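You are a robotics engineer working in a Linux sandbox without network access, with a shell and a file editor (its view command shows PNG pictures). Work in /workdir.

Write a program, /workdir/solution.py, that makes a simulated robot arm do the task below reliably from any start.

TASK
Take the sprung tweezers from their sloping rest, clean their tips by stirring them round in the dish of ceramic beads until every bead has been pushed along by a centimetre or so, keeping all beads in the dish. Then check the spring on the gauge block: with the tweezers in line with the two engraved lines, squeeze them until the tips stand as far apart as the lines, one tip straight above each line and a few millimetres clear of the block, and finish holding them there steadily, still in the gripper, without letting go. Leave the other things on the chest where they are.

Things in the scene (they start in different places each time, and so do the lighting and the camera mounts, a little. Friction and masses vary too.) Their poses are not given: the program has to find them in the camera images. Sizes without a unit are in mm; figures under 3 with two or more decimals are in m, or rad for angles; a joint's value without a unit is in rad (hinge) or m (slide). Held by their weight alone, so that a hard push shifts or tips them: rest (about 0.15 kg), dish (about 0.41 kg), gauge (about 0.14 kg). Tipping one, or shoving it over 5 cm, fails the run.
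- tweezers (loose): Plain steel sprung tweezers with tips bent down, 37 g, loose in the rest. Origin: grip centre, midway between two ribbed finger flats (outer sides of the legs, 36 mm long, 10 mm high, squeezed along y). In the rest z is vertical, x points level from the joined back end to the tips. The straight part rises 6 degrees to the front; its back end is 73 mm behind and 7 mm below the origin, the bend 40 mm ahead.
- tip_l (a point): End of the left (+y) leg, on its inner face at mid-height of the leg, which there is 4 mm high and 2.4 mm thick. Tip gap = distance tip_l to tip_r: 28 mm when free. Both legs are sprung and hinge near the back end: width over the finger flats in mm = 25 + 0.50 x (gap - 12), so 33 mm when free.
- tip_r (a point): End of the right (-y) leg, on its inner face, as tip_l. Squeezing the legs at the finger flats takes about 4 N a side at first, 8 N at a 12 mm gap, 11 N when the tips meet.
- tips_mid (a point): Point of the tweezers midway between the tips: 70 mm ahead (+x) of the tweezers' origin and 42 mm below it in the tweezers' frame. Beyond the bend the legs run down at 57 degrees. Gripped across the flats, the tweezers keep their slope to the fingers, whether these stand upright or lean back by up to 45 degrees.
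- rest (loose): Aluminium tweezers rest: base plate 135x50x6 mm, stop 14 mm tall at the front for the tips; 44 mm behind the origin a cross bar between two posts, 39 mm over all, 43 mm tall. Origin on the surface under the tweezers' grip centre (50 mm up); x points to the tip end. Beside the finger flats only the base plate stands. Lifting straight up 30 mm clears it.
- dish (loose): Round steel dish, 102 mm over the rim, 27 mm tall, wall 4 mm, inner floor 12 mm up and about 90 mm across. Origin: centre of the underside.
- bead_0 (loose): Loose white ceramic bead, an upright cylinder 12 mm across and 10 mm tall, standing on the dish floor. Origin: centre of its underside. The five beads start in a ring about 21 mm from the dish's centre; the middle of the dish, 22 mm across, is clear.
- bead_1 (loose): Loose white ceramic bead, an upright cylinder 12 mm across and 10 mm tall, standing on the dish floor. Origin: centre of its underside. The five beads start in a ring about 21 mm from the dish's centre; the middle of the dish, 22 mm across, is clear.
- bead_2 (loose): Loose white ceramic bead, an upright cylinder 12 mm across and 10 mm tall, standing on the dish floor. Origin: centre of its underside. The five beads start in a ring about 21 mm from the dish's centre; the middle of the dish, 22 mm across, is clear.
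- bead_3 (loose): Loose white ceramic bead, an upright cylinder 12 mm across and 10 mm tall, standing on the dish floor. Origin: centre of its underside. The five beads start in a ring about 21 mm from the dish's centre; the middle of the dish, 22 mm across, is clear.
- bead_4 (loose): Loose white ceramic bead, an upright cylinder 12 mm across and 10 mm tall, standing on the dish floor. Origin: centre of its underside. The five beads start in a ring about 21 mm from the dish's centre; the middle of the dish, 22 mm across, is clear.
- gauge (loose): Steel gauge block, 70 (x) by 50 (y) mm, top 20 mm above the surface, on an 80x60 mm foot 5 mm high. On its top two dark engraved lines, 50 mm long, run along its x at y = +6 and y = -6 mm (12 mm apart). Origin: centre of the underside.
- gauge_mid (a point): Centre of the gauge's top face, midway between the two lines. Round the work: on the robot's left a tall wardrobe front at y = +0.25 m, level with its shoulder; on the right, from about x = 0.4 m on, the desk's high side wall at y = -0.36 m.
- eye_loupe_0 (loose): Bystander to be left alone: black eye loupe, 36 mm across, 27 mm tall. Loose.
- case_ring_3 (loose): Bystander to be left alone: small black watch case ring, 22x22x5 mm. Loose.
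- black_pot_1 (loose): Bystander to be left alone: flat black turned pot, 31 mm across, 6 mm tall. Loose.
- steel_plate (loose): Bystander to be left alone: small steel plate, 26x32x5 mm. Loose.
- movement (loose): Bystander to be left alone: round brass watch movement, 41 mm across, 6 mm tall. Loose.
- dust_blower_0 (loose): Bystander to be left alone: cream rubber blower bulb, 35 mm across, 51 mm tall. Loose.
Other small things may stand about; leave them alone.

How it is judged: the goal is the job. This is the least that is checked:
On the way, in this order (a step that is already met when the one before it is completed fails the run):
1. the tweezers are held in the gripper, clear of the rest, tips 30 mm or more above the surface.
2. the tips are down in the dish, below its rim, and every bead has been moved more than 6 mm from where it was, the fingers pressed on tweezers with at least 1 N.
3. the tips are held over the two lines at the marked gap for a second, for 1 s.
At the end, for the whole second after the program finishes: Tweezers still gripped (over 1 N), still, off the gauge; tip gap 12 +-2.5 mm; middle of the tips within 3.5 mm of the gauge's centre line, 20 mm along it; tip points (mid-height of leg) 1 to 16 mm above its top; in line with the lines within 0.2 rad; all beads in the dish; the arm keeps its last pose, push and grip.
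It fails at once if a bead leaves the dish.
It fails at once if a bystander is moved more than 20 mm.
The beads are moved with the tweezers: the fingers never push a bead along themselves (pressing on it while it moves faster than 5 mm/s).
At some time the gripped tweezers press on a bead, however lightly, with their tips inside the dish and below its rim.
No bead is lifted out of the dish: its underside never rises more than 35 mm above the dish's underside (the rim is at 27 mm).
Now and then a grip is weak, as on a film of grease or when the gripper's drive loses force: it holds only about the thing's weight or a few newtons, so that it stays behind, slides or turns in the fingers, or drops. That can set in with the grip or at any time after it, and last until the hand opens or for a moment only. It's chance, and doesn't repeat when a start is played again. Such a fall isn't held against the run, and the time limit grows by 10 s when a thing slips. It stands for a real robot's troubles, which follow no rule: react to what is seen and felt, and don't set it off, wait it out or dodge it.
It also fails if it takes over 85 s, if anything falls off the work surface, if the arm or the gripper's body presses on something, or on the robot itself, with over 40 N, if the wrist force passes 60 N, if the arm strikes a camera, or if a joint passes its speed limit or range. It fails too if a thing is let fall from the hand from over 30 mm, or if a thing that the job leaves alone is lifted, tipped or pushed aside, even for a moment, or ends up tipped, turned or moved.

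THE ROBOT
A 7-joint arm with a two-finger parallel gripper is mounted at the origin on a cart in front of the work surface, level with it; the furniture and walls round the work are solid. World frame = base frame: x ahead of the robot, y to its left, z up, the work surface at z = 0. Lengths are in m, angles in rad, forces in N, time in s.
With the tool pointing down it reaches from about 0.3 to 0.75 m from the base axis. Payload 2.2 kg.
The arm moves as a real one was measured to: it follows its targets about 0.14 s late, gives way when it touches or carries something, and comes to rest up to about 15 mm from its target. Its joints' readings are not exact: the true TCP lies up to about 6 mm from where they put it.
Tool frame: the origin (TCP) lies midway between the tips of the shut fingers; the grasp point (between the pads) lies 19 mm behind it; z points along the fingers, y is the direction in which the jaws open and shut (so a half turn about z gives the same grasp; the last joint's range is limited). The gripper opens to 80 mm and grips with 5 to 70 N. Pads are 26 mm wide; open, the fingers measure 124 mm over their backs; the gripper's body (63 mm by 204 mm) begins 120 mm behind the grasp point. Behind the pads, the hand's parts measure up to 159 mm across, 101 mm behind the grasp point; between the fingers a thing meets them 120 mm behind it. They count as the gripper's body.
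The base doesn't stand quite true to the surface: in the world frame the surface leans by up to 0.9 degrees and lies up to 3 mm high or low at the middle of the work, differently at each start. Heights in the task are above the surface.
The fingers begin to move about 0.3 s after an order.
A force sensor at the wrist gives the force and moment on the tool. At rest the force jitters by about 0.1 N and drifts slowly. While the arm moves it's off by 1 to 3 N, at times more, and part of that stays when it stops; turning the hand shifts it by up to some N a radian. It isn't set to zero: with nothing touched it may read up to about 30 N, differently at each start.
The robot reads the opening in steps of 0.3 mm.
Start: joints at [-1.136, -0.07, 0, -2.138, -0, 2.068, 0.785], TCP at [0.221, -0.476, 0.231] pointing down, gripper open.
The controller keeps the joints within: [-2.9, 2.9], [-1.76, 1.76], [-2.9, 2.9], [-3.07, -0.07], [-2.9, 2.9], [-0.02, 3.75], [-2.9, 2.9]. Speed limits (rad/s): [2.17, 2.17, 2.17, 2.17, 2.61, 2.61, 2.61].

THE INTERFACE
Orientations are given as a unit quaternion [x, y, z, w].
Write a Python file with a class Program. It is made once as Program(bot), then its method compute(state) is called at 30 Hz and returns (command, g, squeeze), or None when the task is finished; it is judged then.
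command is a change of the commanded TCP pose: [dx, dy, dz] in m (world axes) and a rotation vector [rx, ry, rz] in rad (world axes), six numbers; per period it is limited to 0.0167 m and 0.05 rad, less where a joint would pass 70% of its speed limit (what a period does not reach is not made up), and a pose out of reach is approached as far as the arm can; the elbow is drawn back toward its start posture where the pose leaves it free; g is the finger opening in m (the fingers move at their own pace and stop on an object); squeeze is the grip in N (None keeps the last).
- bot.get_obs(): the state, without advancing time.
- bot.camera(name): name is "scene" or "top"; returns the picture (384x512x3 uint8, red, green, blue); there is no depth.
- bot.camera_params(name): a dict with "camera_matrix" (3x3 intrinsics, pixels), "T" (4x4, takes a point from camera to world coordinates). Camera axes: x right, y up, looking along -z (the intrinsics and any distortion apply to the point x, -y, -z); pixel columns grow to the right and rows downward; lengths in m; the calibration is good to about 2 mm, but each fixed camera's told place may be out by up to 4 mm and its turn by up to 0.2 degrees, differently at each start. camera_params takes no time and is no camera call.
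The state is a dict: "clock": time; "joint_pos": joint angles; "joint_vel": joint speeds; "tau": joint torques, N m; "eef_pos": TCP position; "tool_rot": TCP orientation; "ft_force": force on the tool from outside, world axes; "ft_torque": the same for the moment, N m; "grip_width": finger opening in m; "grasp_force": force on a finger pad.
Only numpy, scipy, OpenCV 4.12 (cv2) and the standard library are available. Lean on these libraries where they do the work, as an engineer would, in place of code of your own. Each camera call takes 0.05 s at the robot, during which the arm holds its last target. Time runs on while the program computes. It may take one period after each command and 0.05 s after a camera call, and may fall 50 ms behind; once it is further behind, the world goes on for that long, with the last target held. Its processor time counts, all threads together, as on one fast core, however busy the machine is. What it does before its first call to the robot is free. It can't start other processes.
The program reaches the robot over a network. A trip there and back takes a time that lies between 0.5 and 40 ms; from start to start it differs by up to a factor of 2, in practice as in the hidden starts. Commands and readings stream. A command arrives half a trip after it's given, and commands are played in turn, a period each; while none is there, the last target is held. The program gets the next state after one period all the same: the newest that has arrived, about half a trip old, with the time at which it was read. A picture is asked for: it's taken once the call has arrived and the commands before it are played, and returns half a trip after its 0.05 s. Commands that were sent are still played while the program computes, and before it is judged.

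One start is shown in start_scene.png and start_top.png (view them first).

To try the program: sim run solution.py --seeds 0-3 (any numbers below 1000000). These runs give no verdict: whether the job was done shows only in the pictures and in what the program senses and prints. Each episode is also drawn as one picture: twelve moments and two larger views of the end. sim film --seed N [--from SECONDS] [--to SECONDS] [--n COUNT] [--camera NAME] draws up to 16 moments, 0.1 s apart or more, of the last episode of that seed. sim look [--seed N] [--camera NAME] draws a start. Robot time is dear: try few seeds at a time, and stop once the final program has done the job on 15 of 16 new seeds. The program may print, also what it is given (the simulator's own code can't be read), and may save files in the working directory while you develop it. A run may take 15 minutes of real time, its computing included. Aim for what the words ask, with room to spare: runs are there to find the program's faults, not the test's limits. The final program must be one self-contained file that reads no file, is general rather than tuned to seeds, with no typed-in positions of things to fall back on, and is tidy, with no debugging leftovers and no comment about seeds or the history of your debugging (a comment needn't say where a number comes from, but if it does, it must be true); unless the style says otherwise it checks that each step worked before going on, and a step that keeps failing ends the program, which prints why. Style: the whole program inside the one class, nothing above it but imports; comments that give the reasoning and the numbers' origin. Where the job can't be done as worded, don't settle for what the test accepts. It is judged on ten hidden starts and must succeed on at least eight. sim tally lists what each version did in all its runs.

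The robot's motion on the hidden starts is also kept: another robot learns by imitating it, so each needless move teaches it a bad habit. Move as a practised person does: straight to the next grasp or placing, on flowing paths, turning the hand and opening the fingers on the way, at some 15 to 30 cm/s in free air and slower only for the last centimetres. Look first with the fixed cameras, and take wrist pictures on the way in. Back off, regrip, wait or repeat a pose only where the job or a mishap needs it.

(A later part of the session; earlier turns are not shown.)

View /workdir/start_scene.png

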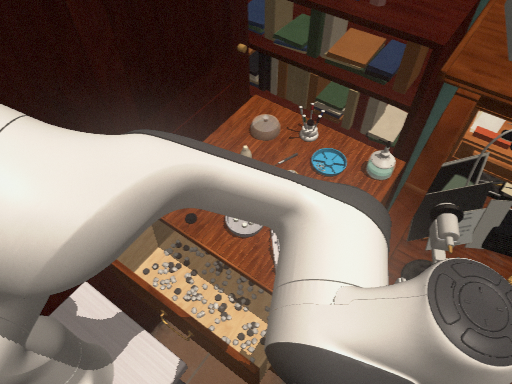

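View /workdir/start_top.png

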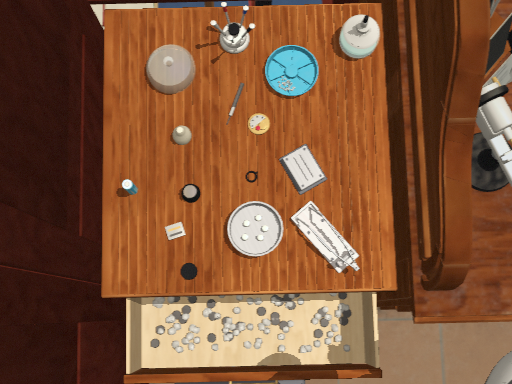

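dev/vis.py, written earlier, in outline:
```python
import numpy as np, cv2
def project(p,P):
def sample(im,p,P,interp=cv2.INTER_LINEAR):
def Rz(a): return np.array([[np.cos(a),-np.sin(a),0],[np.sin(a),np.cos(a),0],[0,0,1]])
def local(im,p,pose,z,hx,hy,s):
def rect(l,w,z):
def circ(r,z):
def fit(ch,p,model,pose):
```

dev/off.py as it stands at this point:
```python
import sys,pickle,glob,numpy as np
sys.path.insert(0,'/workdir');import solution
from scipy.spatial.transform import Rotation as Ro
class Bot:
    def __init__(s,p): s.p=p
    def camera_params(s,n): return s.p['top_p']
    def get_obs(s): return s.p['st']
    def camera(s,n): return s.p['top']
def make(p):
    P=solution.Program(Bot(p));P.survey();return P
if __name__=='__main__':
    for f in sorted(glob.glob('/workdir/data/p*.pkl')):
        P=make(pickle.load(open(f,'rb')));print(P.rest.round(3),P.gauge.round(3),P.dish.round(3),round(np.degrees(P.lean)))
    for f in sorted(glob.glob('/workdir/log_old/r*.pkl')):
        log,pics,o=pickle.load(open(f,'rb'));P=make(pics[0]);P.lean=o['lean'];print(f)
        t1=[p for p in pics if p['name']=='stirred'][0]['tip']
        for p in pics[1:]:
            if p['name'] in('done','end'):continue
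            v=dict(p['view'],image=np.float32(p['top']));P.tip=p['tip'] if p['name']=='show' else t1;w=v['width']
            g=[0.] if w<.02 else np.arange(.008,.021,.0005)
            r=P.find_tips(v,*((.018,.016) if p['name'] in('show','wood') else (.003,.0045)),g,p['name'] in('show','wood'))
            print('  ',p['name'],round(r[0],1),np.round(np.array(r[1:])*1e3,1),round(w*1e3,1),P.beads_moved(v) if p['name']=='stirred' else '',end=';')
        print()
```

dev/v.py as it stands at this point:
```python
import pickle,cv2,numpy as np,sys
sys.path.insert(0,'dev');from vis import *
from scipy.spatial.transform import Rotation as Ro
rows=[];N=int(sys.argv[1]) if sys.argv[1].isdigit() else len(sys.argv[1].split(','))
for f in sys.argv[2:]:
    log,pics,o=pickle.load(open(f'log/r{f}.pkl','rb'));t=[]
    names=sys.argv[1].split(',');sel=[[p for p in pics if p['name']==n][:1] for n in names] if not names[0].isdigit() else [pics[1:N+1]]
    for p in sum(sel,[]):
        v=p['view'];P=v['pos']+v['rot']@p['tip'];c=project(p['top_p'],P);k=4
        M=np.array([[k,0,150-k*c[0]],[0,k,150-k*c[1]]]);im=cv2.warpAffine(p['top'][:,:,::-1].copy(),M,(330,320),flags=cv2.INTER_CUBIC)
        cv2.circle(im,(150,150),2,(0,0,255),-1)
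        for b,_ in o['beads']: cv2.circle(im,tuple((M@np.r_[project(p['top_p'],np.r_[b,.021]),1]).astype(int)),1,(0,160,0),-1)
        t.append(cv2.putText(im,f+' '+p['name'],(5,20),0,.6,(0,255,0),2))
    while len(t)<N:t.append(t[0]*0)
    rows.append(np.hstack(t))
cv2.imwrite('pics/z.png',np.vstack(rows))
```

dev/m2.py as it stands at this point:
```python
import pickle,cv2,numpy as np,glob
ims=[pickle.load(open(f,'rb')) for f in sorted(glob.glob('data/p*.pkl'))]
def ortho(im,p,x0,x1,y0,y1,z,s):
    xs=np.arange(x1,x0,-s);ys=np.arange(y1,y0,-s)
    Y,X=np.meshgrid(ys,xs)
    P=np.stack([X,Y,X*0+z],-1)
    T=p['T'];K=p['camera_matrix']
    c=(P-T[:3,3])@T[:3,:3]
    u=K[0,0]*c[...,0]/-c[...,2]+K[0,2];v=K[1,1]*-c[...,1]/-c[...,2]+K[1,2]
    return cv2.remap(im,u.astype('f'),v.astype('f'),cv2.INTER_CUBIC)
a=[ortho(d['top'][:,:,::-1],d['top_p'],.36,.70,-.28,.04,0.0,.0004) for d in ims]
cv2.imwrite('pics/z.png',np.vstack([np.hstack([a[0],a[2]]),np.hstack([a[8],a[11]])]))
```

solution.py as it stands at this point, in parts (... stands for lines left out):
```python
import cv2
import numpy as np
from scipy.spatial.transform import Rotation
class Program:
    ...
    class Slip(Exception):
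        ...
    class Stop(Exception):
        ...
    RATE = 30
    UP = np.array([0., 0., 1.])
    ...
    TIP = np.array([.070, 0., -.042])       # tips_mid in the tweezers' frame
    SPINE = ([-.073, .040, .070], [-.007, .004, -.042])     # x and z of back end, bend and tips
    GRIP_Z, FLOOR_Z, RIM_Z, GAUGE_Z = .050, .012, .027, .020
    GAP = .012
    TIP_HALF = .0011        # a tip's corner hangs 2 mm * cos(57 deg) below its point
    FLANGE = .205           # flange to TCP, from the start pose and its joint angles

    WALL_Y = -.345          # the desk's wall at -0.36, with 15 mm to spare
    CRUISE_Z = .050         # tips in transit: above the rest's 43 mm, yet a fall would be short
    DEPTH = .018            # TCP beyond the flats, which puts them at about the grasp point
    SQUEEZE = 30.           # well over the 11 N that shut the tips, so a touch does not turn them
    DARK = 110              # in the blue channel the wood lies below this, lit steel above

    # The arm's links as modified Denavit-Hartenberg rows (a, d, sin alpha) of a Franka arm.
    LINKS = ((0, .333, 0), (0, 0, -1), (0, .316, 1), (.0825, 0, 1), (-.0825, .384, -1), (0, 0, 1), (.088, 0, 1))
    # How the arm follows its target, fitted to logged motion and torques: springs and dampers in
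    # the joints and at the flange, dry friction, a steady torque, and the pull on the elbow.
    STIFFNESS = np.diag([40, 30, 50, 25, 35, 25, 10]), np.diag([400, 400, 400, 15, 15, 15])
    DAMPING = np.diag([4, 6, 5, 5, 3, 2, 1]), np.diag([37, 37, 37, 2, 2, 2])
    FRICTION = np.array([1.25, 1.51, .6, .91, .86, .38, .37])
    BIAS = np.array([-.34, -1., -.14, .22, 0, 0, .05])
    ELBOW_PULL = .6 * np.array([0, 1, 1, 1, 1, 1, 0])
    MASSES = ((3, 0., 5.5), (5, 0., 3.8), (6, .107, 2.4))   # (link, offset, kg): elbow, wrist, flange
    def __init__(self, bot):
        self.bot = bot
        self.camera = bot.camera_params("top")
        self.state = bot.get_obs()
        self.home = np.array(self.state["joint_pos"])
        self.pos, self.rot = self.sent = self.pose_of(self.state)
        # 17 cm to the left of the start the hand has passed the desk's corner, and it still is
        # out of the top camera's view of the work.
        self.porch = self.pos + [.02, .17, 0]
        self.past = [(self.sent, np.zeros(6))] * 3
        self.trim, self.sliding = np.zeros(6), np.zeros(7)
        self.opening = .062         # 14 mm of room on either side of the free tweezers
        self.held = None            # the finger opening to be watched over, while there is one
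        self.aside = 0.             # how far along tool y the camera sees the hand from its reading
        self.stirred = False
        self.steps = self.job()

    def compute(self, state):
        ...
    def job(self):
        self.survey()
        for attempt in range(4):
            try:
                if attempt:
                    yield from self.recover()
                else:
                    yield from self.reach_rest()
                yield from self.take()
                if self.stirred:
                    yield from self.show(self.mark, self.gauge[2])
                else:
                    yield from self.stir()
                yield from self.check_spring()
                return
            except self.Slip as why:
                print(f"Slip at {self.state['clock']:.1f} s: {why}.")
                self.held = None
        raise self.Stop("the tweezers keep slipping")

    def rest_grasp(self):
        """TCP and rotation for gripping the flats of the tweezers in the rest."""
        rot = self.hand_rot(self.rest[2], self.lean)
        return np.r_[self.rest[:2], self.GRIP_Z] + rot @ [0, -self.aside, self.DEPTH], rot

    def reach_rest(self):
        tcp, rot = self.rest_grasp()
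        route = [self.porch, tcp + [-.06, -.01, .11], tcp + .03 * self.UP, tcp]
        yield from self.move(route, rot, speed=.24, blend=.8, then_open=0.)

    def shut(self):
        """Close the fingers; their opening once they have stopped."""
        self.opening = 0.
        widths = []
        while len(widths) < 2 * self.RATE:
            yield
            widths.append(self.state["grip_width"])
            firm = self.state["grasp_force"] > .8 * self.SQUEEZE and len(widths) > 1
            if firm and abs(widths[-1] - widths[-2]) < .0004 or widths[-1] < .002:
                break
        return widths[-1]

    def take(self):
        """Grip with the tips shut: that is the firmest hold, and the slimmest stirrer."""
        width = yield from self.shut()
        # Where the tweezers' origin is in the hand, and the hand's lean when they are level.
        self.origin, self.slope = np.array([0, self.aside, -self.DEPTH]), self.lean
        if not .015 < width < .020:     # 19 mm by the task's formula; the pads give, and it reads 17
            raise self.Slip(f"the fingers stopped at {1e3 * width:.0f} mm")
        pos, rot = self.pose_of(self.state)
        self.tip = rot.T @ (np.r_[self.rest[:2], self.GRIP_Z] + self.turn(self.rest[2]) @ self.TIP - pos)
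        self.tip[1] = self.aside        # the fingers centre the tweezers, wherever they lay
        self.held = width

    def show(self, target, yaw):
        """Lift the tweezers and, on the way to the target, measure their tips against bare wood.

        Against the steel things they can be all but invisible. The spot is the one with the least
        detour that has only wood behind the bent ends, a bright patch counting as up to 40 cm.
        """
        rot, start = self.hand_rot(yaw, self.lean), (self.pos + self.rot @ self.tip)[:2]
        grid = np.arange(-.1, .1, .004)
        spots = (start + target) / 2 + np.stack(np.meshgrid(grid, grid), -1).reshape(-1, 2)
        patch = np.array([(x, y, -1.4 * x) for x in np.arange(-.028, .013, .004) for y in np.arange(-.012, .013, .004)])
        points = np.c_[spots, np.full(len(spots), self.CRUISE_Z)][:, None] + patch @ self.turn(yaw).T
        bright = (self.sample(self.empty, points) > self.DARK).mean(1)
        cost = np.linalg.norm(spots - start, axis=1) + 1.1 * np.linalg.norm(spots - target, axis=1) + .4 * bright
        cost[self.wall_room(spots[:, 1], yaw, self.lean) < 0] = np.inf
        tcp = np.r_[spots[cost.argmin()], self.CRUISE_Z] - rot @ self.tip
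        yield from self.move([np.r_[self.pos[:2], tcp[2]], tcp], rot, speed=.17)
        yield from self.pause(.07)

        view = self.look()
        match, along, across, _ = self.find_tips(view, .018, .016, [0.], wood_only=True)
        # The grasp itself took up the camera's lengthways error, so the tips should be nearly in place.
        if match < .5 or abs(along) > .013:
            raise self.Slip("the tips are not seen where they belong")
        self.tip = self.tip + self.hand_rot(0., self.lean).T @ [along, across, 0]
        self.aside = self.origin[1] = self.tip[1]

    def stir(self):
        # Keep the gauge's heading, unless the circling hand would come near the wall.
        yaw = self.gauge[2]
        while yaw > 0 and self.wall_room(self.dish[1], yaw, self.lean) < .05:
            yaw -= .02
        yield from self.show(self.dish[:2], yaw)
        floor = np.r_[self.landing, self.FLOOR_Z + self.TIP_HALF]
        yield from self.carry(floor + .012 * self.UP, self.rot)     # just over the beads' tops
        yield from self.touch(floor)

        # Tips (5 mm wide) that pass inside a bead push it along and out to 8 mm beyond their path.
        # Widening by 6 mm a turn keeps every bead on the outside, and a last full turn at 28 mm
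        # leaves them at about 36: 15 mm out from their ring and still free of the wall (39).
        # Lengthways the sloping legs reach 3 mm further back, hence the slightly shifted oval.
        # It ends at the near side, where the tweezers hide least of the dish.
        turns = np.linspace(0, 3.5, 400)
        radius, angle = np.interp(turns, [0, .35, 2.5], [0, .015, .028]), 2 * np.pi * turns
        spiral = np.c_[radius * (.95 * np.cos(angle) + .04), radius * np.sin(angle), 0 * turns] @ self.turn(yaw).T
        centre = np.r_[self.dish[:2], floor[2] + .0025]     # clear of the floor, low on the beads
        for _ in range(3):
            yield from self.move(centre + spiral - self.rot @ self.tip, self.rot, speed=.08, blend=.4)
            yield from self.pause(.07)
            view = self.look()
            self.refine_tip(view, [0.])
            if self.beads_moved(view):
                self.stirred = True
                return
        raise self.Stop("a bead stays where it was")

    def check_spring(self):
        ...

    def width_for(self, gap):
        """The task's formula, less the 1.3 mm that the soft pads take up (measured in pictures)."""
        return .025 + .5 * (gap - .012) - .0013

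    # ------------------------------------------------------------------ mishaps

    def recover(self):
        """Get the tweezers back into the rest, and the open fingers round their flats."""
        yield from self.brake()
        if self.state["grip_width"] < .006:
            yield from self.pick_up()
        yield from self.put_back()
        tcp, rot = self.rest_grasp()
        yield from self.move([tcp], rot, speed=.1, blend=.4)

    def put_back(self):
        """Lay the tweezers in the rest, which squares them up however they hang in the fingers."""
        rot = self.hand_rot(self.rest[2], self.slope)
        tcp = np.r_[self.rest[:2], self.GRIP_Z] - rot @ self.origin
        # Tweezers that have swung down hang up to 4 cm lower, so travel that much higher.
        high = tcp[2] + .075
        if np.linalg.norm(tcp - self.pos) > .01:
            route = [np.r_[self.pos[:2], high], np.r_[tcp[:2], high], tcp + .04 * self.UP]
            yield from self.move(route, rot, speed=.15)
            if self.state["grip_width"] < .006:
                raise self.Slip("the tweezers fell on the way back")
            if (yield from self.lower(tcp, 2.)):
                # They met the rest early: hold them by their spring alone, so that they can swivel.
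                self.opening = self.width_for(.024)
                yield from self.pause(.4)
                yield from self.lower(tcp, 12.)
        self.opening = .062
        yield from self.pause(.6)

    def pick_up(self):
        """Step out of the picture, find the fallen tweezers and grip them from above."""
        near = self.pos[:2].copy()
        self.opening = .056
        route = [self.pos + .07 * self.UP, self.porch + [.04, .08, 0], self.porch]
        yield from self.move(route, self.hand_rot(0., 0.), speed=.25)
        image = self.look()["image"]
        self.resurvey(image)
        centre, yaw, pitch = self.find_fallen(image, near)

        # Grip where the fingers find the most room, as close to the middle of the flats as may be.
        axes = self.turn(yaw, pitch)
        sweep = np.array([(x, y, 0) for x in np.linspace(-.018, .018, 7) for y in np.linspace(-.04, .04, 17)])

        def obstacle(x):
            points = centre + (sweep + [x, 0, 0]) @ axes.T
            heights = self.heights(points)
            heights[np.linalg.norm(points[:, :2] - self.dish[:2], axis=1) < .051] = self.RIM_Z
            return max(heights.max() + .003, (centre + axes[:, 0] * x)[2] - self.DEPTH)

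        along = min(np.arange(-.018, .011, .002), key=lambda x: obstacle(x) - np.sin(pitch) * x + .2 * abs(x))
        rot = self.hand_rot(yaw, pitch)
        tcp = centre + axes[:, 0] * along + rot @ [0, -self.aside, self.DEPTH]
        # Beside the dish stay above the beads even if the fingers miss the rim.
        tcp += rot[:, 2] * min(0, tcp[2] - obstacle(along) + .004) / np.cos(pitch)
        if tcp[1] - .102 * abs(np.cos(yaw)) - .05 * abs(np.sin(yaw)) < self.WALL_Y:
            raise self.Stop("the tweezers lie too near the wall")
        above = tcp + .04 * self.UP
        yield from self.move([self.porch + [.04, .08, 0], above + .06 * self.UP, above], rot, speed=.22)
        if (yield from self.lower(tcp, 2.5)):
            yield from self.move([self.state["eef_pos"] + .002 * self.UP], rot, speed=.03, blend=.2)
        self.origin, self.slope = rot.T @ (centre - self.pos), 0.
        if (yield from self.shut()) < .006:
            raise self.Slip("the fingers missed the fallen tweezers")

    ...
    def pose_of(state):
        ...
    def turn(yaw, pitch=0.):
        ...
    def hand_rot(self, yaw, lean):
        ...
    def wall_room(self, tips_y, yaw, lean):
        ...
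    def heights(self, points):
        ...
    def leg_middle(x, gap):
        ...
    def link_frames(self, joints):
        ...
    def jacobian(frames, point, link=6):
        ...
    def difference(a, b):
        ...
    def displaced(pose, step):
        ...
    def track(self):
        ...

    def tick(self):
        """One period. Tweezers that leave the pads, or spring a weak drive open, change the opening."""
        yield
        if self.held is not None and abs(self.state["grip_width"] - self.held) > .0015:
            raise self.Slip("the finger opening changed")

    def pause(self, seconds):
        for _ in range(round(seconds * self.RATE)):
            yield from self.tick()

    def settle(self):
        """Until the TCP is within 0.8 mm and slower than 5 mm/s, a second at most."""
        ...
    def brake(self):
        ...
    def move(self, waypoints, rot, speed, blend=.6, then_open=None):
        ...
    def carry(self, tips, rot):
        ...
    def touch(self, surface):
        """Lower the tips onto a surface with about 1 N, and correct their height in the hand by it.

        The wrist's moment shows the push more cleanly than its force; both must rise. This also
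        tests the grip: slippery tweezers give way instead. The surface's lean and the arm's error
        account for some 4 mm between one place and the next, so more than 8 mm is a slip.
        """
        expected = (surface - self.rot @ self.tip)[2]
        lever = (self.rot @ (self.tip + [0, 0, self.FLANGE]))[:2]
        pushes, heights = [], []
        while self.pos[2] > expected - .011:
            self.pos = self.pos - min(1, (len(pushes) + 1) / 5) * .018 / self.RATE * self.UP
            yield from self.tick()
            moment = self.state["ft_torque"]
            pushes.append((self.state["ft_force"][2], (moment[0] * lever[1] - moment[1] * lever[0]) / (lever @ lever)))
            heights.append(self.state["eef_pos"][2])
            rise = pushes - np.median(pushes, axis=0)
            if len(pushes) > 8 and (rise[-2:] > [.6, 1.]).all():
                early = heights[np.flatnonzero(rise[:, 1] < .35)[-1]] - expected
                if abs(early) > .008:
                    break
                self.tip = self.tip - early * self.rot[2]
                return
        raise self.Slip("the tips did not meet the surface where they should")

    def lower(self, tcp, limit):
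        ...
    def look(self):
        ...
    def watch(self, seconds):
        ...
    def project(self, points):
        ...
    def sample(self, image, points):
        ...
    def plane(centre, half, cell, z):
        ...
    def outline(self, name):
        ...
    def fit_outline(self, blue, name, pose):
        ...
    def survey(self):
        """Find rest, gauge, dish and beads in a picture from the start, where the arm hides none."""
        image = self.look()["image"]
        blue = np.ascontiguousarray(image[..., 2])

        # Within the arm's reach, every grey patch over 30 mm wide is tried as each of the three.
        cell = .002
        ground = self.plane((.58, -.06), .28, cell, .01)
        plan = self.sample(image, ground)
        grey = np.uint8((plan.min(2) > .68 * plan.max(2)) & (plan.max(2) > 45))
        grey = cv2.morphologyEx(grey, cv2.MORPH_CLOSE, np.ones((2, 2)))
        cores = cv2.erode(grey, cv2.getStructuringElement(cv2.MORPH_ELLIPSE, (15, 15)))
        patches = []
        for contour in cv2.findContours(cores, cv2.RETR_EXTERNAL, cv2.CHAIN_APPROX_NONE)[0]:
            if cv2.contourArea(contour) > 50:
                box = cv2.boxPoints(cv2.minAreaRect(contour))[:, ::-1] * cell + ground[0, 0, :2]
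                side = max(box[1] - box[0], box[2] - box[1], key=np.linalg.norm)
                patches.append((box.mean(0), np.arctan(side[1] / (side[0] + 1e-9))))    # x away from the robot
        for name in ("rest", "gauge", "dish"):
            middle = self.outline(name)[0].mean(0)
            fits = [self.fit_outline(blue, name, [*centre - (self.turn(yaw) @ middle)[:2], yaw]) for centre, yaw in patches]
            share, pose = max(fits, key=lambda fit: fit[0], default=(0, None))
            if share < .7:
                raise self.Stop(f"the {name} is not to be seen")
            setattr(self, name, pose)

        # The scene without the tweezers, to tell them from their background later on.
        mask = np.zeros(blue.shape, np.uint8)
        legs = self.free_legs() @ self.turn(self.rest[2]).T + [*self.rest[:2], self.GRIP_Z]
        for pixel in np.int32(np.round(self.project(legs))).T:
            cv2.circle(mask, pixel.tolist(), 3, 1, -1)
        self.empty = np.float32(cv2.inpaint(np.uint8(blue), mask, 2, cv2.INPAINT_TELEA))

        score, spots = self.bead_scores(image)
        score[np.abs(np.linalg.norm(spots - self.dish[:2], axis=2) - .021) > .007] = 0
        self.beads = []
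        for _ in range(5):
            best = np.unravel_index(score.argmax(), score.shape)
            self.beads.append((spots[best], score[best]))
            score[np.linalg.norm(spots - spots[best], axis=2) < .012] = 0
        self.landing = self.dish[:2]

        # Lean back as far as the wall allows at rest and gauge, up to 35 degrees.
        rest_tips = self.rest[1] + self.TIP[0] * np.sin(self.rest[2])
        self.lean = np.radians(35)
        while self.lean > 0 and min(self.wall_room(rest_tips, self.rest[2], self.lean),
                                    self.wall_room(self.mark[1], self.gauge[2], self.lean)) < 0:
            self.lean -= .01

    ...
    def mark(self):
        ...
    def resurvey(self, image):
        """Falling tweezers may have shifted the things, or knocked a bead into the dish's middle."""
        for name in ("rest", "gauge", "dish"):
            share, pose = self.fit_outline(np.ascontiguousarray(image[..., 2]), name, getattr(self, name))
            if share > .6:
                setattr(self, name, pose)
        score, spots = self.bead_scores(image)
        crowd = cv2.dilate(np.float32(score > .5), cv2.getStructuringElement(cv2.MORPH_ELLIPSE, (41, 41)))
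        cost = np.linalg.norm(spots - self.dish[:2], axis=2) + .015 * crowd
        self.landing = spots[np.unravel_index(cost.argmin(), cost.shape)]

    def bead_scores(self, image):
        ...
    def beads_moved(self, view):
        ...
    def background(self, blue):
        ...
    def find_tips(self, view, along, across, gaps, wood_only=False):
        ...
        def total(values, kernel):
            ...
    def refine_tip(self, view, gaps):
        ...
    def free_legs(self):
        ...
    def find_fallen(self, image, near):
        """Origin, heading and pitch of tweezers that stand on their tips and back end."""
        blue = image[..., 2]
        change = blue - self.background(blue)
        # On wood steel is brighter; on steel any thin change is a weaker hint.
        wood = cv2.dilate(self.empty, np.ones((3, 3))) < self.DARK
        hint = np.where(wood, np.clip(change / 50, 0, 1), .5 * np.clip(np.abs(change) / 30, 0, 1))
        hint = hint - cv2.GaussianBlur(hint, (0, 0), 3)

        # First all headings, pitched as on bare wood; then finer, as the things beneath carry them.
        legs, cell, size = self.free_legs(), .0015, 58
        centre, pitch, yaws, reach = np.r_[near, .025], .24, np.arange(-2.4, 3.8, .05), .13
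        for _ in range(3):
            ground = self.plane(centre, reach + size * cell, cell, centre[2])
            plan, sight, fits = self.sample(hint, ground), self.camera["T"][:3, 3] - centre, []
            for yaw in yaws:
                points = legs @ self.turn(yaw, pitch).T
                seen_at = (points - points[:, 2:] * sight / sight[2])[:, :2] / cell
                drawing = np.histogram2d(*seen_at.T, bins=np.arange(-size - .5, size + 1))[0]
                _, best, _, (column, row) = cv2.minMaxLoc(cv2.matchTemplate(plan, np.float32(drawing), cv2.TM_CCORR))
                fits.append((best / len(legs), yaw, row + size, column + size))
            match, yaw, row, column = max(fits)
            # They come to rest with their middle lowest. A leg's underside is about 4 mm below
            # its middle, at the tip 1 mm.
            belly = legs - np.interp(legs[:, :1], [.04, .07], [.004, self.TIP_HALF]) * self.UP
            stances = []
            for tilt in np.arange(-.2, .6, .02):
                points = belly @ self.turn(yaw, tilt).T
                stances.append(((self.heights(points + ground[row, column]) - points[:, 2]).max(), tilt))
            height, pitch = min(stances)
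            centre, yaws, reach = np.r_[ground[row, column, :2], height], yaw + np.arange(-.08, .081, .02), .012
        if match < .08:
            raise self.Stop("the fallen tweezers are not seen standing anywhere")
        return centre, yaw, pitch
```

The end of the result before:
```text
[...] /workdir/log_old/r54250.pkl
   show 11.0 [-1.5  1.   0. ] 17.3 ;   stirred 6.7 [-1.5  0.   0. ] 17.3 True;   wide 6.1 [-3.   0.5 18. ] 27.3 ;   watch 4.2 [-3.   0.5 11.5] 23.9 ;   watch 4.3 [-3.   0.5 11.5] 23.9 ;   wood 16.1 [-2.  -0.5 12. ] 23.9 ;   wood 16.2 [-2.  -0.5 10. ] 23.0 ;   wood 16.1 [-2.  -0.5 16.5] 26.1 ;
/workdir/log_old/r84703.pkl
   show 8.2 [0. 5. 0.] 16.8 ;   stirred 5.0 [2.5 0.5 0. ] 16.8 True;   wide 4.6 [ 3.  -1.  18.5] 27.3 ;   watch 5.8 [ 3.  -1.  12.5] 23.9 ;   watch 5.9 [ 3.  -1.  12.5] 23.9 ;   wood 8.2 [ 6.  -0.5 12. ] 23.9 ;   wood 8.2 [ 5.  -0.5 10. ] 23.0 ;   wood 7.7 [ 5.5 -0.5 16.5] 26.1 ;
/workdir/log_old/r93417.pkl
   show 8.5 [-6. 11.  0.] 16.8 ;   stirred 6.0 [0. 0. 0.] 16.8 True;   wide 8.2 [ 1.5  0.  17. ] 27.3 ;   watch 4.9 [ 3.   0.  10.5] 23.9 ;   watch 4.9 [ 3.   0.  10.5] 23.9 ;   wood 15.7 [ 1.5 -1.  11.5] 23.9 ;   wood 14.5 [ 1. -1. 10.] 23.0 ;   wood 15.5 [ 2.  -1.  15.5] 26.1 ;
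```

```bash
cd /workdir; rm -f log/r*; cat > dev/inj.py <<'E'
import sys
# usage: inj.py phase delay opening duration
ph,dl,op,du=sys.argv[1],*map(float,sys.argv[2:5])
s=open('/workdir/solution.py').read()+open('/workdir/dev/hook.txt').read()+f'''
_B2 = Program
class Program(_B2):
    t0 = None; over = False
    def {ph}(s, *a):
        if s.t0 is None: s.t0 = s.state["clock"] + {dl}
        yield from super().{ph}(*a)
    def compute(s, st):
        r = super().compute(st)
        if r is None or s.t0 is None or s.over or st["clock"] < s.t0 - .3: return r
        if st["clock"] > s.t0 - .3 + {du} or (r[1] > .04 and {du} > 5): s.over = True; return r
        return r[0], max(r[1], {op}), r[2]
'''
open('/workdir/dev/t.py','w').write(s)
E
python3 dev/inj.py show 0.1 .038 0.8; sim run dev/t.py --seeds 30-30
python3 dev/inj.py stir 6 .038 0.5; sim run dev/t.py --seeds 31-32
python3 dev/inj.py check_spring 0.9 .038 0.5; sim run dev/t.py --seeds 33-33
python3 dev/inj.py stir 6 .0325 50; sim run dev/t.py --seeds 34-34
```

```text
seed 30: ran (31.47 s, 0.31 s of it while the program computed)
  peaks (forces smoothed over 0.04 s; joint_speed as a share of its limit): {'wrist_N': 1.76, 'joint_speed': 0.68}
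  printed:
    Slip at 4.0 s: the finger opening changed.
    Slip at 5.5 s: the tweezers fell on the way back.
      fallen [ 0.443 -0.201  0.05 ] 0.51 -0.0
      show match 2.4 along -8.0 across 5.0 gap 0
      touch -0.0
      stir match 0.7 along 0.0 across -0.5 gap 0
      touch 1.7
      check_spring match 1.5 along 2.5 across -1.0 gap 18
      watch match 1.6 along 2.0 across -0.5 gap 13
      watch match 1.8 along 2.0 across -0.5 gap 12
    Done: tips -0.3 mm off the centre line, 4.5 mm clear of the block.
    /workdir/log/r1916.pkl lean 27 rest [ 0.449 -0.197  0.582] gauge [ 0.619 -0.149  0.646]
seed 30 drawn, picture: /workdir/pics/film_26_30.png
1 run
seed 31: ran (32.62 s, 0.14 s of it while the program computed)
  peaks (forces smoothed over 0.04 s; joint_speed as a share of its limit): {'wrist_N': 9.3, 'joint_speed': 0.56}
  printed:
      show match 9.4 along -4.0 across 4.0 gap 0
      touch 1.7
    Slip at 9.9 s: the finger opening changed.
      show match 9.3 along -4.5 across 0.5 gap 0
      touch 1.8
      stir match 7.6 along 0.0 across -0.5 gap 0
      touch -1.1
      check_spring match 2.1 along 2.5 across -1.0 gap 17
      watch match 2.2 along 2.0 across 0.0 gap 13
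      watch match 2.3 along 2.5 across 0.0 gap 12
    Done: tips -0.5 mm off the centre line, 4.5 mm clear of the block.
    /workdir/log/r78123.pkl lean 28 rest [ 0.481 -0.202  0.528] gauge [ 0.512 -0.062  0.745]
seed 32: ran (42.18 s, 0.42 s of it while the program computed)
  peaks (forces smoothed over 0.04 s; joint_speed as a share of its limit): {'wrist_N': 5.33, 'joint_speed': 0.69}
  printed:
      show match 11.4 along 0.0 across 9.0 gap 0
      touch 0.9
    Slip at 9.7 s: the finger opening changed.
    Slip at 12.0 s: the tweezers fell on the way back.
      fallen [ 0.477 -0.067  0.032] 0.7 0.3
      show match 11.5 along 0.5 across -1.5 gap 0
      touch 1.1
      stir match 5.9 along -1.5 across 1.0 gap 0
      touch -0.4
      check_spring match 7.3 along 2.5 across -0.5 gap 17
      watch match 6.4 along 2.5 across 0.0 gap 13
      watch match 6.8 along 2.5 across 0.0 gap 12
    Done: tips +0.2 mm off the centre line, 4.4 mm clear of the block.
    /workdir/log/r58959.pkl lean 31 rest [ 0.449 -0.181  0.476] gauge [ 0.644 -0.144  0.612]
seed 31 drawn, picture: /workdir/pics/film_28_31.png
seed 32 drawn, picture: /workdir/pics/film_28_32.png
2 run
seed 33: ran (38.05 s, 0.44 s of it while the program computed)
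  peaks (forces smoothed over 0.04 s; joint_speed as a share of its limit): {'wrist_N': 1.61, 'joint_speed': 0.7}
  printed:
      show match 10.3 along -2.5 across 4.0 gap 0
      touch -0.2
      stir match 10.3 along -1.5 across 0.0 gap 0
    Slip at 14.4 s: the finger opening changed.
    Slip at 16.3 s: the tweezers fell on the way back.
      fallen [ 0.482 -0.187  0.044] 3.43 0.44
    Slip at 25.4 s: the fingers missed the fallen tweezers.
      fallen [ 0.483 -0.187  0.046] 3.45 0.46
    Slip at 36.6 s: the fingers missed the fallen tweezers.
    Stopped: the tweezers keep slipping.
    /workdir/log/r92276.pkl lean 35 rest [ 0.46  -0.191  0.445] gauge [ 0.504 -0.054  0.472]
seed 33 drawn, picture: /workdir/pics/film_29_33.png
1 run
seed 34: ran (31.79 s, 0.06 s of it while the program computed)
  peaks (forces smoothed over 0.04 s; joint_speed as a share of its limit): {'wrist_N': 1.45, 'joint_speed': 0.59}
  printed:
      show match 1.4 along -0.5 across 3.0 gap 0
      touch 1.1
    Slip at 9.8 s: the finger opening changed.
      show match 1.4 along -0.5 across -0.5 gap 0
      touch 1.2
      stir match 5.0 along -2.0 across 0.0 gap 0
      touch -1.1
      check_spring match 3.9 along 1.0 across 0.5 gap 18
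      watch match 3.8 along 1.5 across 0.0 gap 12
      watch match 4.0 along 1.0 across 0.0 gap 12
    Done: tips +0.2 mm off the centre line, 4.7 mm clear of the block.
    /workdir/log/r16481.pkl lean 29 rest [ 0.442 -0.188  0.604] gauge [ 0.626 -0.14   0.654]
seed 34 drawn, picture: /workdir/pics/film_30_34.png
1 run
```

```bash
cd /workdir; cat > dev/vf.py <<'E'
import pickle,cv2,numpy as np,sys
sys.path.insert(0,'dev');from vis import *
import off
t=[]
for f in sys.argv[1:]:
    log,pics,o=pickle.load(open(f'log/r{f}.pkl','rb'));P=off.make(pics[0])
    for i,p in enumerate(pics):
        if p['name']!='pick_up':continue
        im=cv2.resize(p['top'][130:330,200:400,::-1],None,fx=3,fy=3,interpolation=cv2.INTER_CUBIC);raw=im.copy()
        if 'fallen' in p:
            c,y,pt=p['fallen']
            for uv in project(p['top_p'],P.free_legs()[::6]@P.turn(y,pt).T+c): cv2.circle(im,tuple(np.int32((uv-[200,130])*3+1)),1,(0,200,0),-1)
        sc=cv2.resize(pics[i+1]['scene'][130:280,190:340,::-1],None,fx=4,fy=4,interpolation=cv2.INTER_CUBIC) if i+1<len(pics) and 'scene' in pics[i+1] else raw*0
        t.append(np.hstack([cv2.putText(raw,f,(5,20),0,.7,(0,255,0),2),im,sc]));break
cv2.imwrite('pics/z.png',np.vstack(t))
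E
python3 dev/vf.py 1916 58959 92276; sim film --seed 33 --from 13.8 --to 16 --n 12 --camera top
```

View /workdir/pics/z.png

```text
picture: /workdir/pics/part_0_33.png
```

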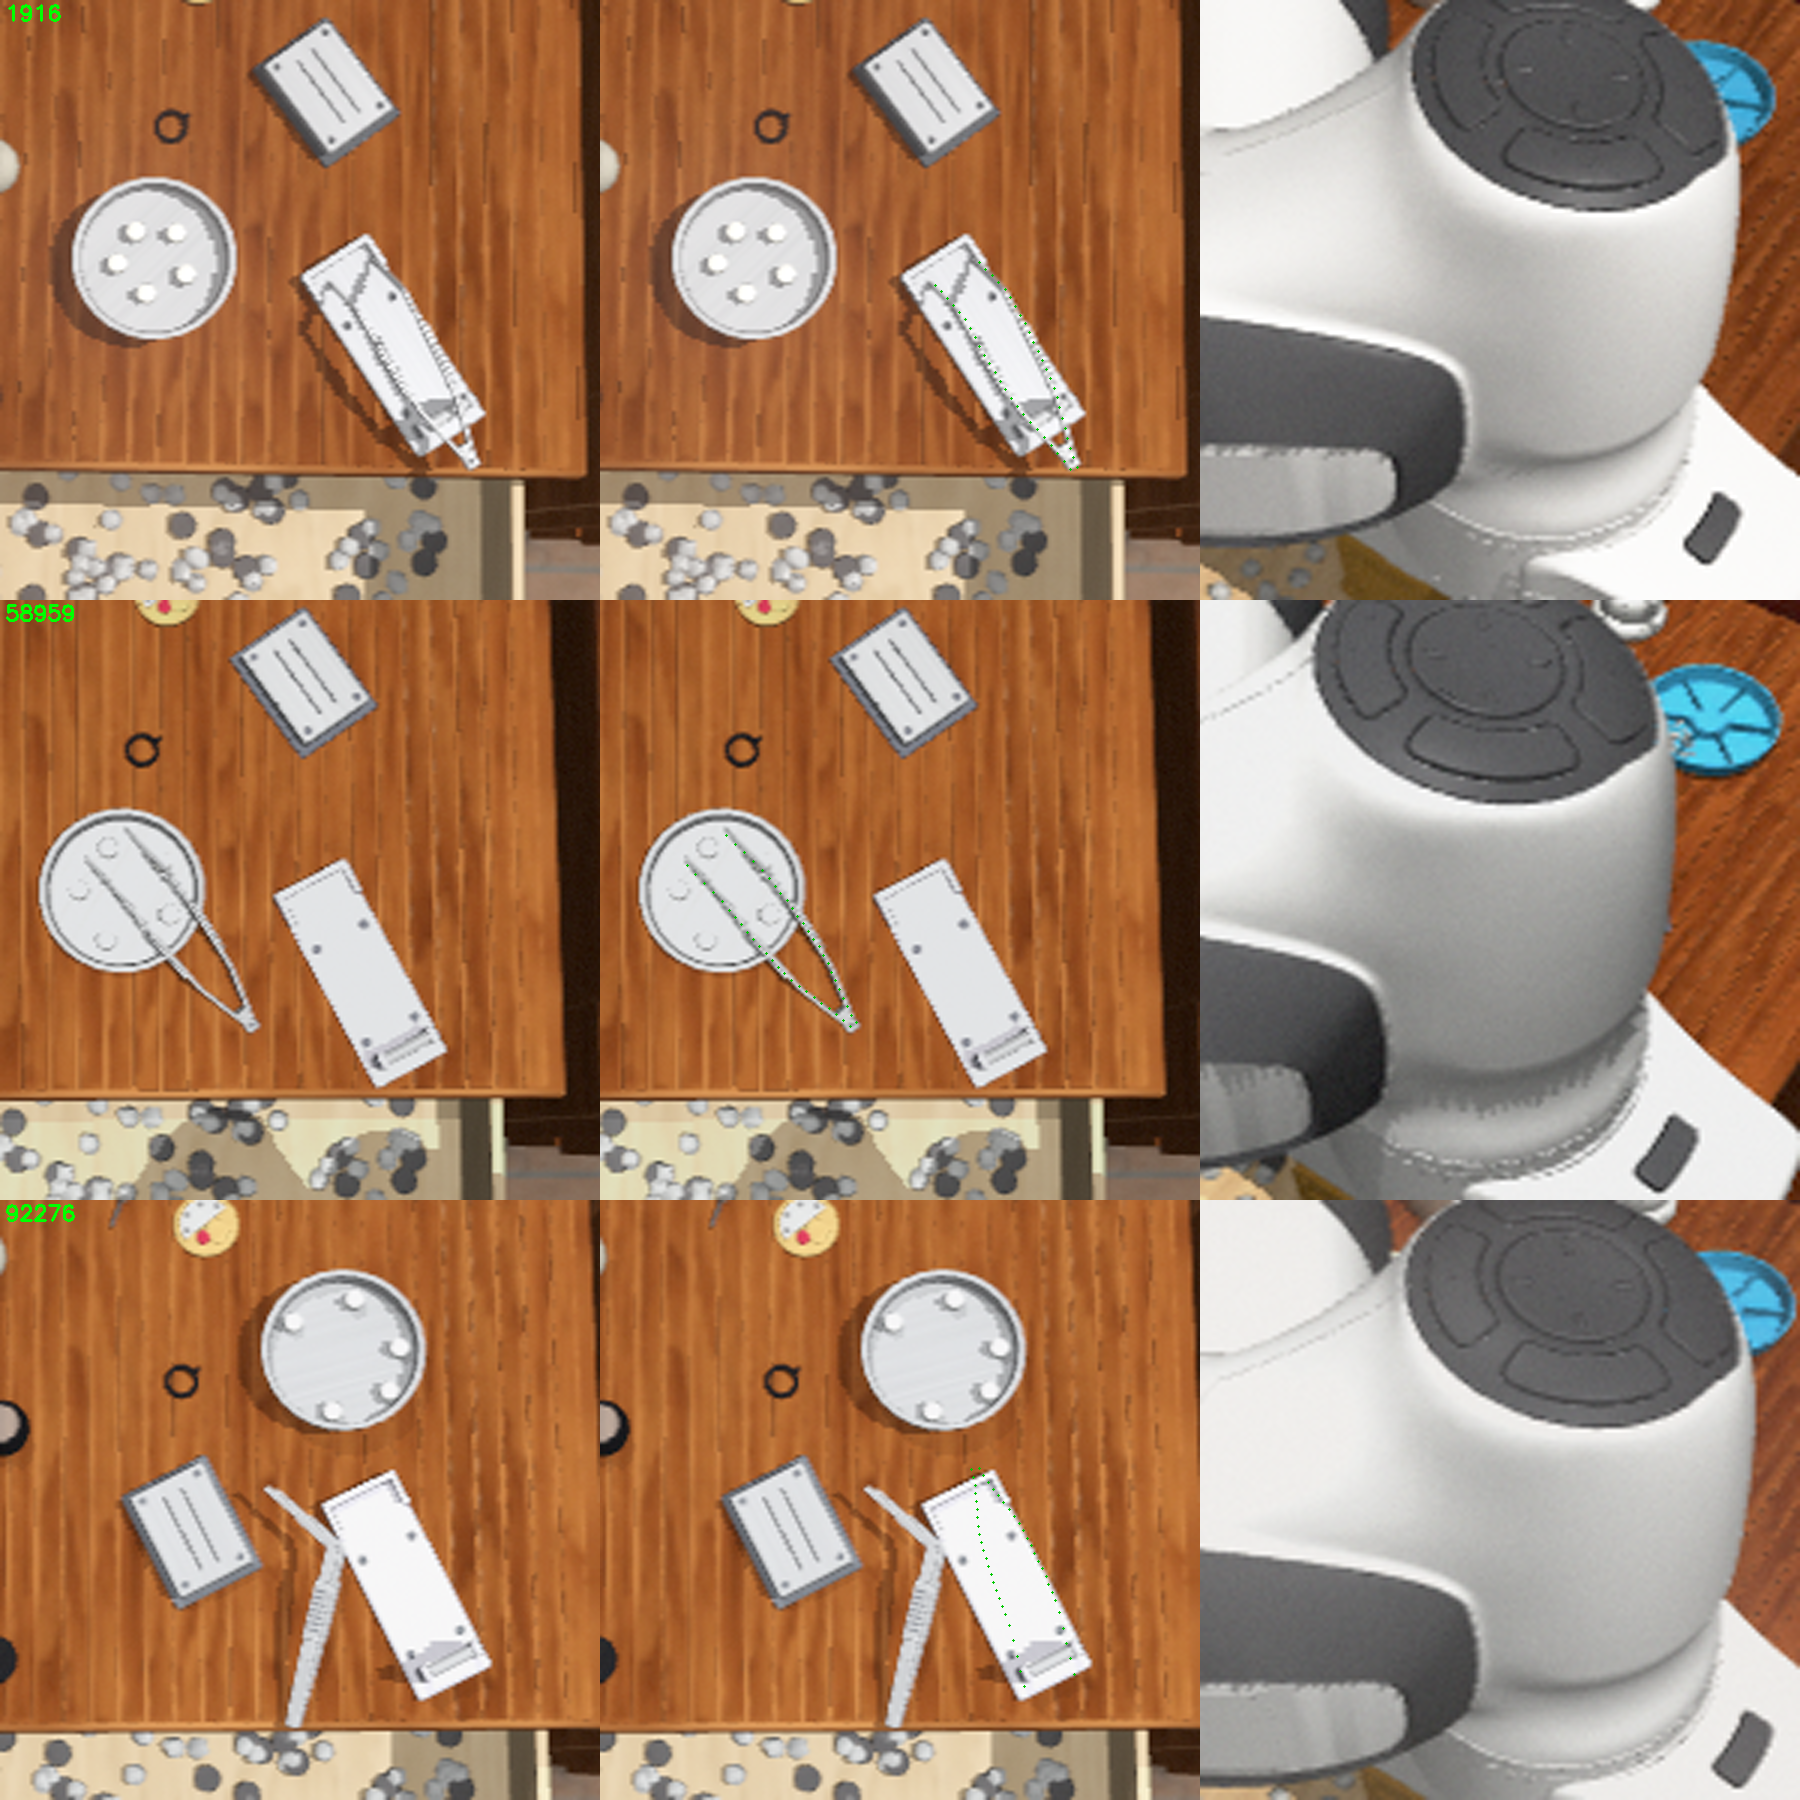

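```bash
cd /workdir; python3 - <<'E'
s=open('solution.py').read()
def sub(a,b,new):
    global s
    i=s.index(a);j=s.index(b,i);s=s[:i]+new+s[j:]
def rep(a,b):
    global s
    assert a in s,a
    s=s.replace(a,b)
sub("    SQUEEZE = 30.","    DARK =",'''    # The tweezers are worked at a 9 mm gap. That is too narrow to catch a bead, and their flats are
    # still nearly parallel; shut, they form a wedge that a slippery grip would squeeze out.
    WORK_GAP = .009
    SQUEEZE = 20.           # only a ceiling: the spring (11 N at most) sets the force
''')
rep("        self.held = None            # the finger opening to be watched over, while there is one","        self.held = None            # the pad force to be watched over, while there is one")
rep("then_open=0.)","then_open=self.width_for(self.WORK_GAP))")
sub("    def rest_grasp(","    def show(",'''    def rest_grasp(self):
        """TCP and rotation for gripping the flats of the tweezers in the rest."""
        rot = self.hand_rot(self.berth[2], self.lean)
        return np.r_[self.berth[:2], self.GRIP_Z] + rot @ [0, -self.aside, self.DEPTH], rot

    def reach_rest(self, via):
        tcp, rot = self.rest_grasp()
        route = [via, tcp + [-.06, -.01, .11], tcp + .03 * self.UP, tcp]
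        yield from self.move(route, rot, speed=.24, blend=.8, then_open=self.width_for(self.WORK_GAP))

    def grip(self):
        """Close the fingers to the working gap; the force with which the spring pushes back."""
        self.opening = self.width_for(self.WORK_GAP)
        for _ in range(round(1.5 * self.RATE)):
            yield
            if self.state["grip_width"] < self.opening + .0007:
                break
        return self.state["grasp_force"]

    def take(self):
        # Where the tweezers' origin will be in the hand, and the hand's lean when they are level.
        self.origin, self.slope = np.array([0, self.aside, -self.DEPTH]), self.lean
        force = yield from self.grip()
        if not 6 < force < 13:      # about 9 N by the task's figures
            raise self.Slip(f"the fingers feel {force:.1f} N from the spring")
        pos, rot = self.pose_of(self.state)
        self.tip = rot.T @ (np.r_[self.berth[:2], self.GRIP_Z] + self.turn(self.berth[2]) @ self.TIP - pos)
        self.tip[1] = self.aside        # the fingers centre the tweezers, wherever they lay
        self.held = force

''')
rep("yield from self.reach_rest()","yield from self.reach_rest(self.porch)")
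rep(".016, [0.], wood_only",".016, [self.WORK_GAP], wood_only")
rep("self.refine_tip(view, [0.])","self.refine_tip(view, [self.WORK_GAP])")
sub("        floor = np.r_[self.landing","        centre = np.r_[self.dish",'''        # At the height of the beads' tops the sloping legs reach 6 mm behind the tips: centre that.
        floor = np.r_[self.landing, self.FLOOR_Z + self.TIP_HALF] + self.turn(yaw) @ [.002, 0, 0]
        yield from self.carry(floor + .012 * self.UP, self.rot)     # just over the beads' tops
        yield from self.touch(floor)

        # Tips that pass inside a bead push it along and outward. Widening by a bead's radius a
        # turn keeps every bead on the outside, and the last full turn leaves them about 36 mm from
        # the centre: 15 mm out from their ring and still free of the wall (39). The pair of tips
        # is 14 mm wide but shorter, so the path is an oval, 4 mm longer each way than wide.
        # It ends at the near side, where the tweezers hide least of the dish.
        turns = np.linspace(0, 3.5, 400)
        length = np.interp(turns, [0, .35, 2.5], [0, .0145, .0275])
        width = np.interp(turns, [0, .35, 2.5], [0, .0105, .0235])
        angle = 2 * np.pi * turns
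        spiral = np.c_[.001 + length * np.cos(angle), width * np.sin(angle), 0 * turns] @ self.turn(yaw).T
''')
sub("    def recover(","        # Tweezers that have swung",'''    def recover(self):
        """Get the tweezers back into the rest, and the open fingers round their flats."""
        yield from self.brake()
        if self.empty_handed():
            # Step out of the picture and look for them.
            near, via = self.pos[:2], self.porch + [.04, .08, 0]
            self.opening = self.OPEN
            yield from self.move([self.pos + .07 * self.UP, via, self.porch], self.hand_rot(0., 0.), speed=.25)
            image = self.look()["image"]
            self.resurvey(image)
            centre, yaw, pitch = self.find_fallen(image, near)
            if abs(centre[2] - self.GRIP_Z) < .004 and abs(pitch) < .06 and abs(yaw - self.rest[2]) < .2:
                self.berth = np.r_[centre[:2], yaw]     # they stayed in the rest
                yield from self.reach_rest(via)
                return
            yield from self.pick_up(via, centre, yaw, pitch)
        yield from self.put_back()
        tcp, rot = self.rest_grasp()
        yield from self.move([tcp], rot, speed=.1, blend=.4)

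    def empty_handed(self):
        return self.state["grasp_force"] < .1

    def put_back(self):
        """Lay the tweezers in the rest, which squares them up however they hang in the fingers."""
        self.berth = self.rest
        rot = self.hand_rot(self.rest[2], self.slope)
        tcp = np.r_[self.rest[:2], self.GRIP_Z] - rot @ self.origin
''')
rep('''            yield from self.move(route, rot, speed=.15)
            if self.state["grip_width"] < .006:
                raise self.Slip("the tweezers fell on the way back")
''','''            for _ in self.move(route, rot, speed=.15):
                yield
                if self.empty_handed():
                    raise self.Slip("the tweezers fell on the way back")
''')
rep("        self.opening = .062\n","        self.opening = self.OPEN\n")
rep("        self.opening = .062         # 14 mm of room on either side of the free tweezers\n","        self.opening = self.OPEN\n")
rep("    DEPTH = .018 ","    OPEN = .062             # 14 mm of room on either side of the free tweezers\n    DEPTH = .018 ")
sub("    def pick_up(","        # Grip where the fingers",'''    def pick_up(self, via, centre, yaw, pitch):
        """Grip fallen tweezers square from above."""
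''')
rep("yield from self.move([self.porch + [.04, .08, 0], above","yield from self.move([via, above")
rep("if (yield from self.shut()) < .006:","if (yield from self.grip()) < 1:")
sub('''        """One period. Tweezers''',"    def pause(",'''        """One period. The pad force changes if the flats leave the pads or the drive weakens."""
        yield
        if self.held is not None and abs(self.state["grasp_force"] / self.held - 1) > .25:
            raise self.Slip("the force on the pads changed")

''')
rep("            setattr(self, name, pose)\n\n        # The scene","            setattr(self, name, pose)\n        self.berth = self.rest      # the tweezers are hard to see on the rest, but lie square in it\n\n        # The scene")
sub("        # On wood steel is brighter","        hint = hint -",'''        # On wood the legs are bright. On steel a weaker hint is a thin dark line that is new.
        wood = cv2.dilate(self.empty, np.ones((3, 3))) < self.DARK
        lines = np.minimum(cv2.morphologyEx(blue, cv2.MORPH_BLACKHAT, np.ones((5, 5))), -change)
        hint = np.where(wood, np.clip(change / 50, 0, 1), .6 * np.clip(lines / 30, 0, 1))
''')
sub("        if match < .08:","        return centre, yaw",'''        # Tweezers on their side show one leg only, and their flats cannot be gripped.
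        seen = self.sample(hint, (legs @ self.turn(yaw, pitch).T + centre).reshape(2, -1, 3)).mean(1)
        print("SEEN", seen)
        if seen.min() < .05:
            raise self.Stop("the fallen tweezers are not seen standing on their tips anywhere")
''')
rep("            match, yaw, row, column = max(fits)","            _, yaw, row, column = max(fits)")
rep("fits.append((best / len(legs), yaw","fits.append((best, yaw")
rep("(rise[-2:] > [.6, 1.]).all()","(rise[-2:] > [.3, .7]).all()")
open('solution.py','w').write(s)
E
cat > dev/off2.py <<'E'
from off import *
for f in sorted(glob.glob('/workdir/log/r*.pkl')):
    log,pics,o=pickle.load(open(f,'rb'));P=make(pics[0])
    for p in [pics[0]]+[p for p in pics if p['name'] in('pick_up','recover')]:
        try: r=P.find_fallen(np.float32(p['top']),P.rest[:2]+[.02,.05]);print(f[-10:],p['name'],r[0].round(3),round(r[1],2),round(r[2],2),P.rest.round(3))
        except P.Stop as e: print(f[-10:],p['name'],e)
E
cd dev; python3 off2.py; cd ..; python3 dev/v.py show,stir,check_spring,watch,end 1916 16481 78123
```

View /workdir/pics/z.png

```text
SEEN [0.23704751 0.25746128]
r16481.pkl survey [ 0.442 -0.186  0.05 ] 0.6 -0.02 [ 0.442 -0.188  0.604]
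SEEN [0.2955995 0.2581914]
/r1916.pkl survey [ 0.45  -0.193  0.05 ] 0.58 -0.02 [ 0.449 -0.197  0.582]
SEEN [0.19822712 0.2800035 ]
/r1916.pkl pick_up [ 0.445 -0.196  0.05 ] 0.53 -0.0 [ 0.449 -0.197  0.582]
SEEN [0.25290167 0.14564113]
r58959.pkl survey [ 0.453 -0.18   0.05 ] 0.48 -0.02 [ 0.451 -0.184  0.474]
SEEN [0.38758034 0.41456783]
r58959.pkl pick_up [ 0.475 -0.068  0.032] 0.7 0.3 [ 0.451 -0.184  0.474]
SEEN [0.28431684 0.2629337 ]
r78123.pkl survey [ 0.48 -0.2   0.05] 0.53 -0.02 [ 0.481 -0.202  0.528]
SEEN [0.23552725 0.23884214]
r92276.pkl survey [ 0.461 -0.189  0.05 ] 0.45 -0.02 [ 0.46  -0.191  0.447]
SEEN [-0.0034345   0.33183673]
r92276.pkl pick_up the fallen tweezers are not seen standing on their tips anywhere
SEEN [-0.00313841  0.3307872 ]
r92276.pkl pick_up the fallen tweezers are not seen standing on their tips anywhere
```

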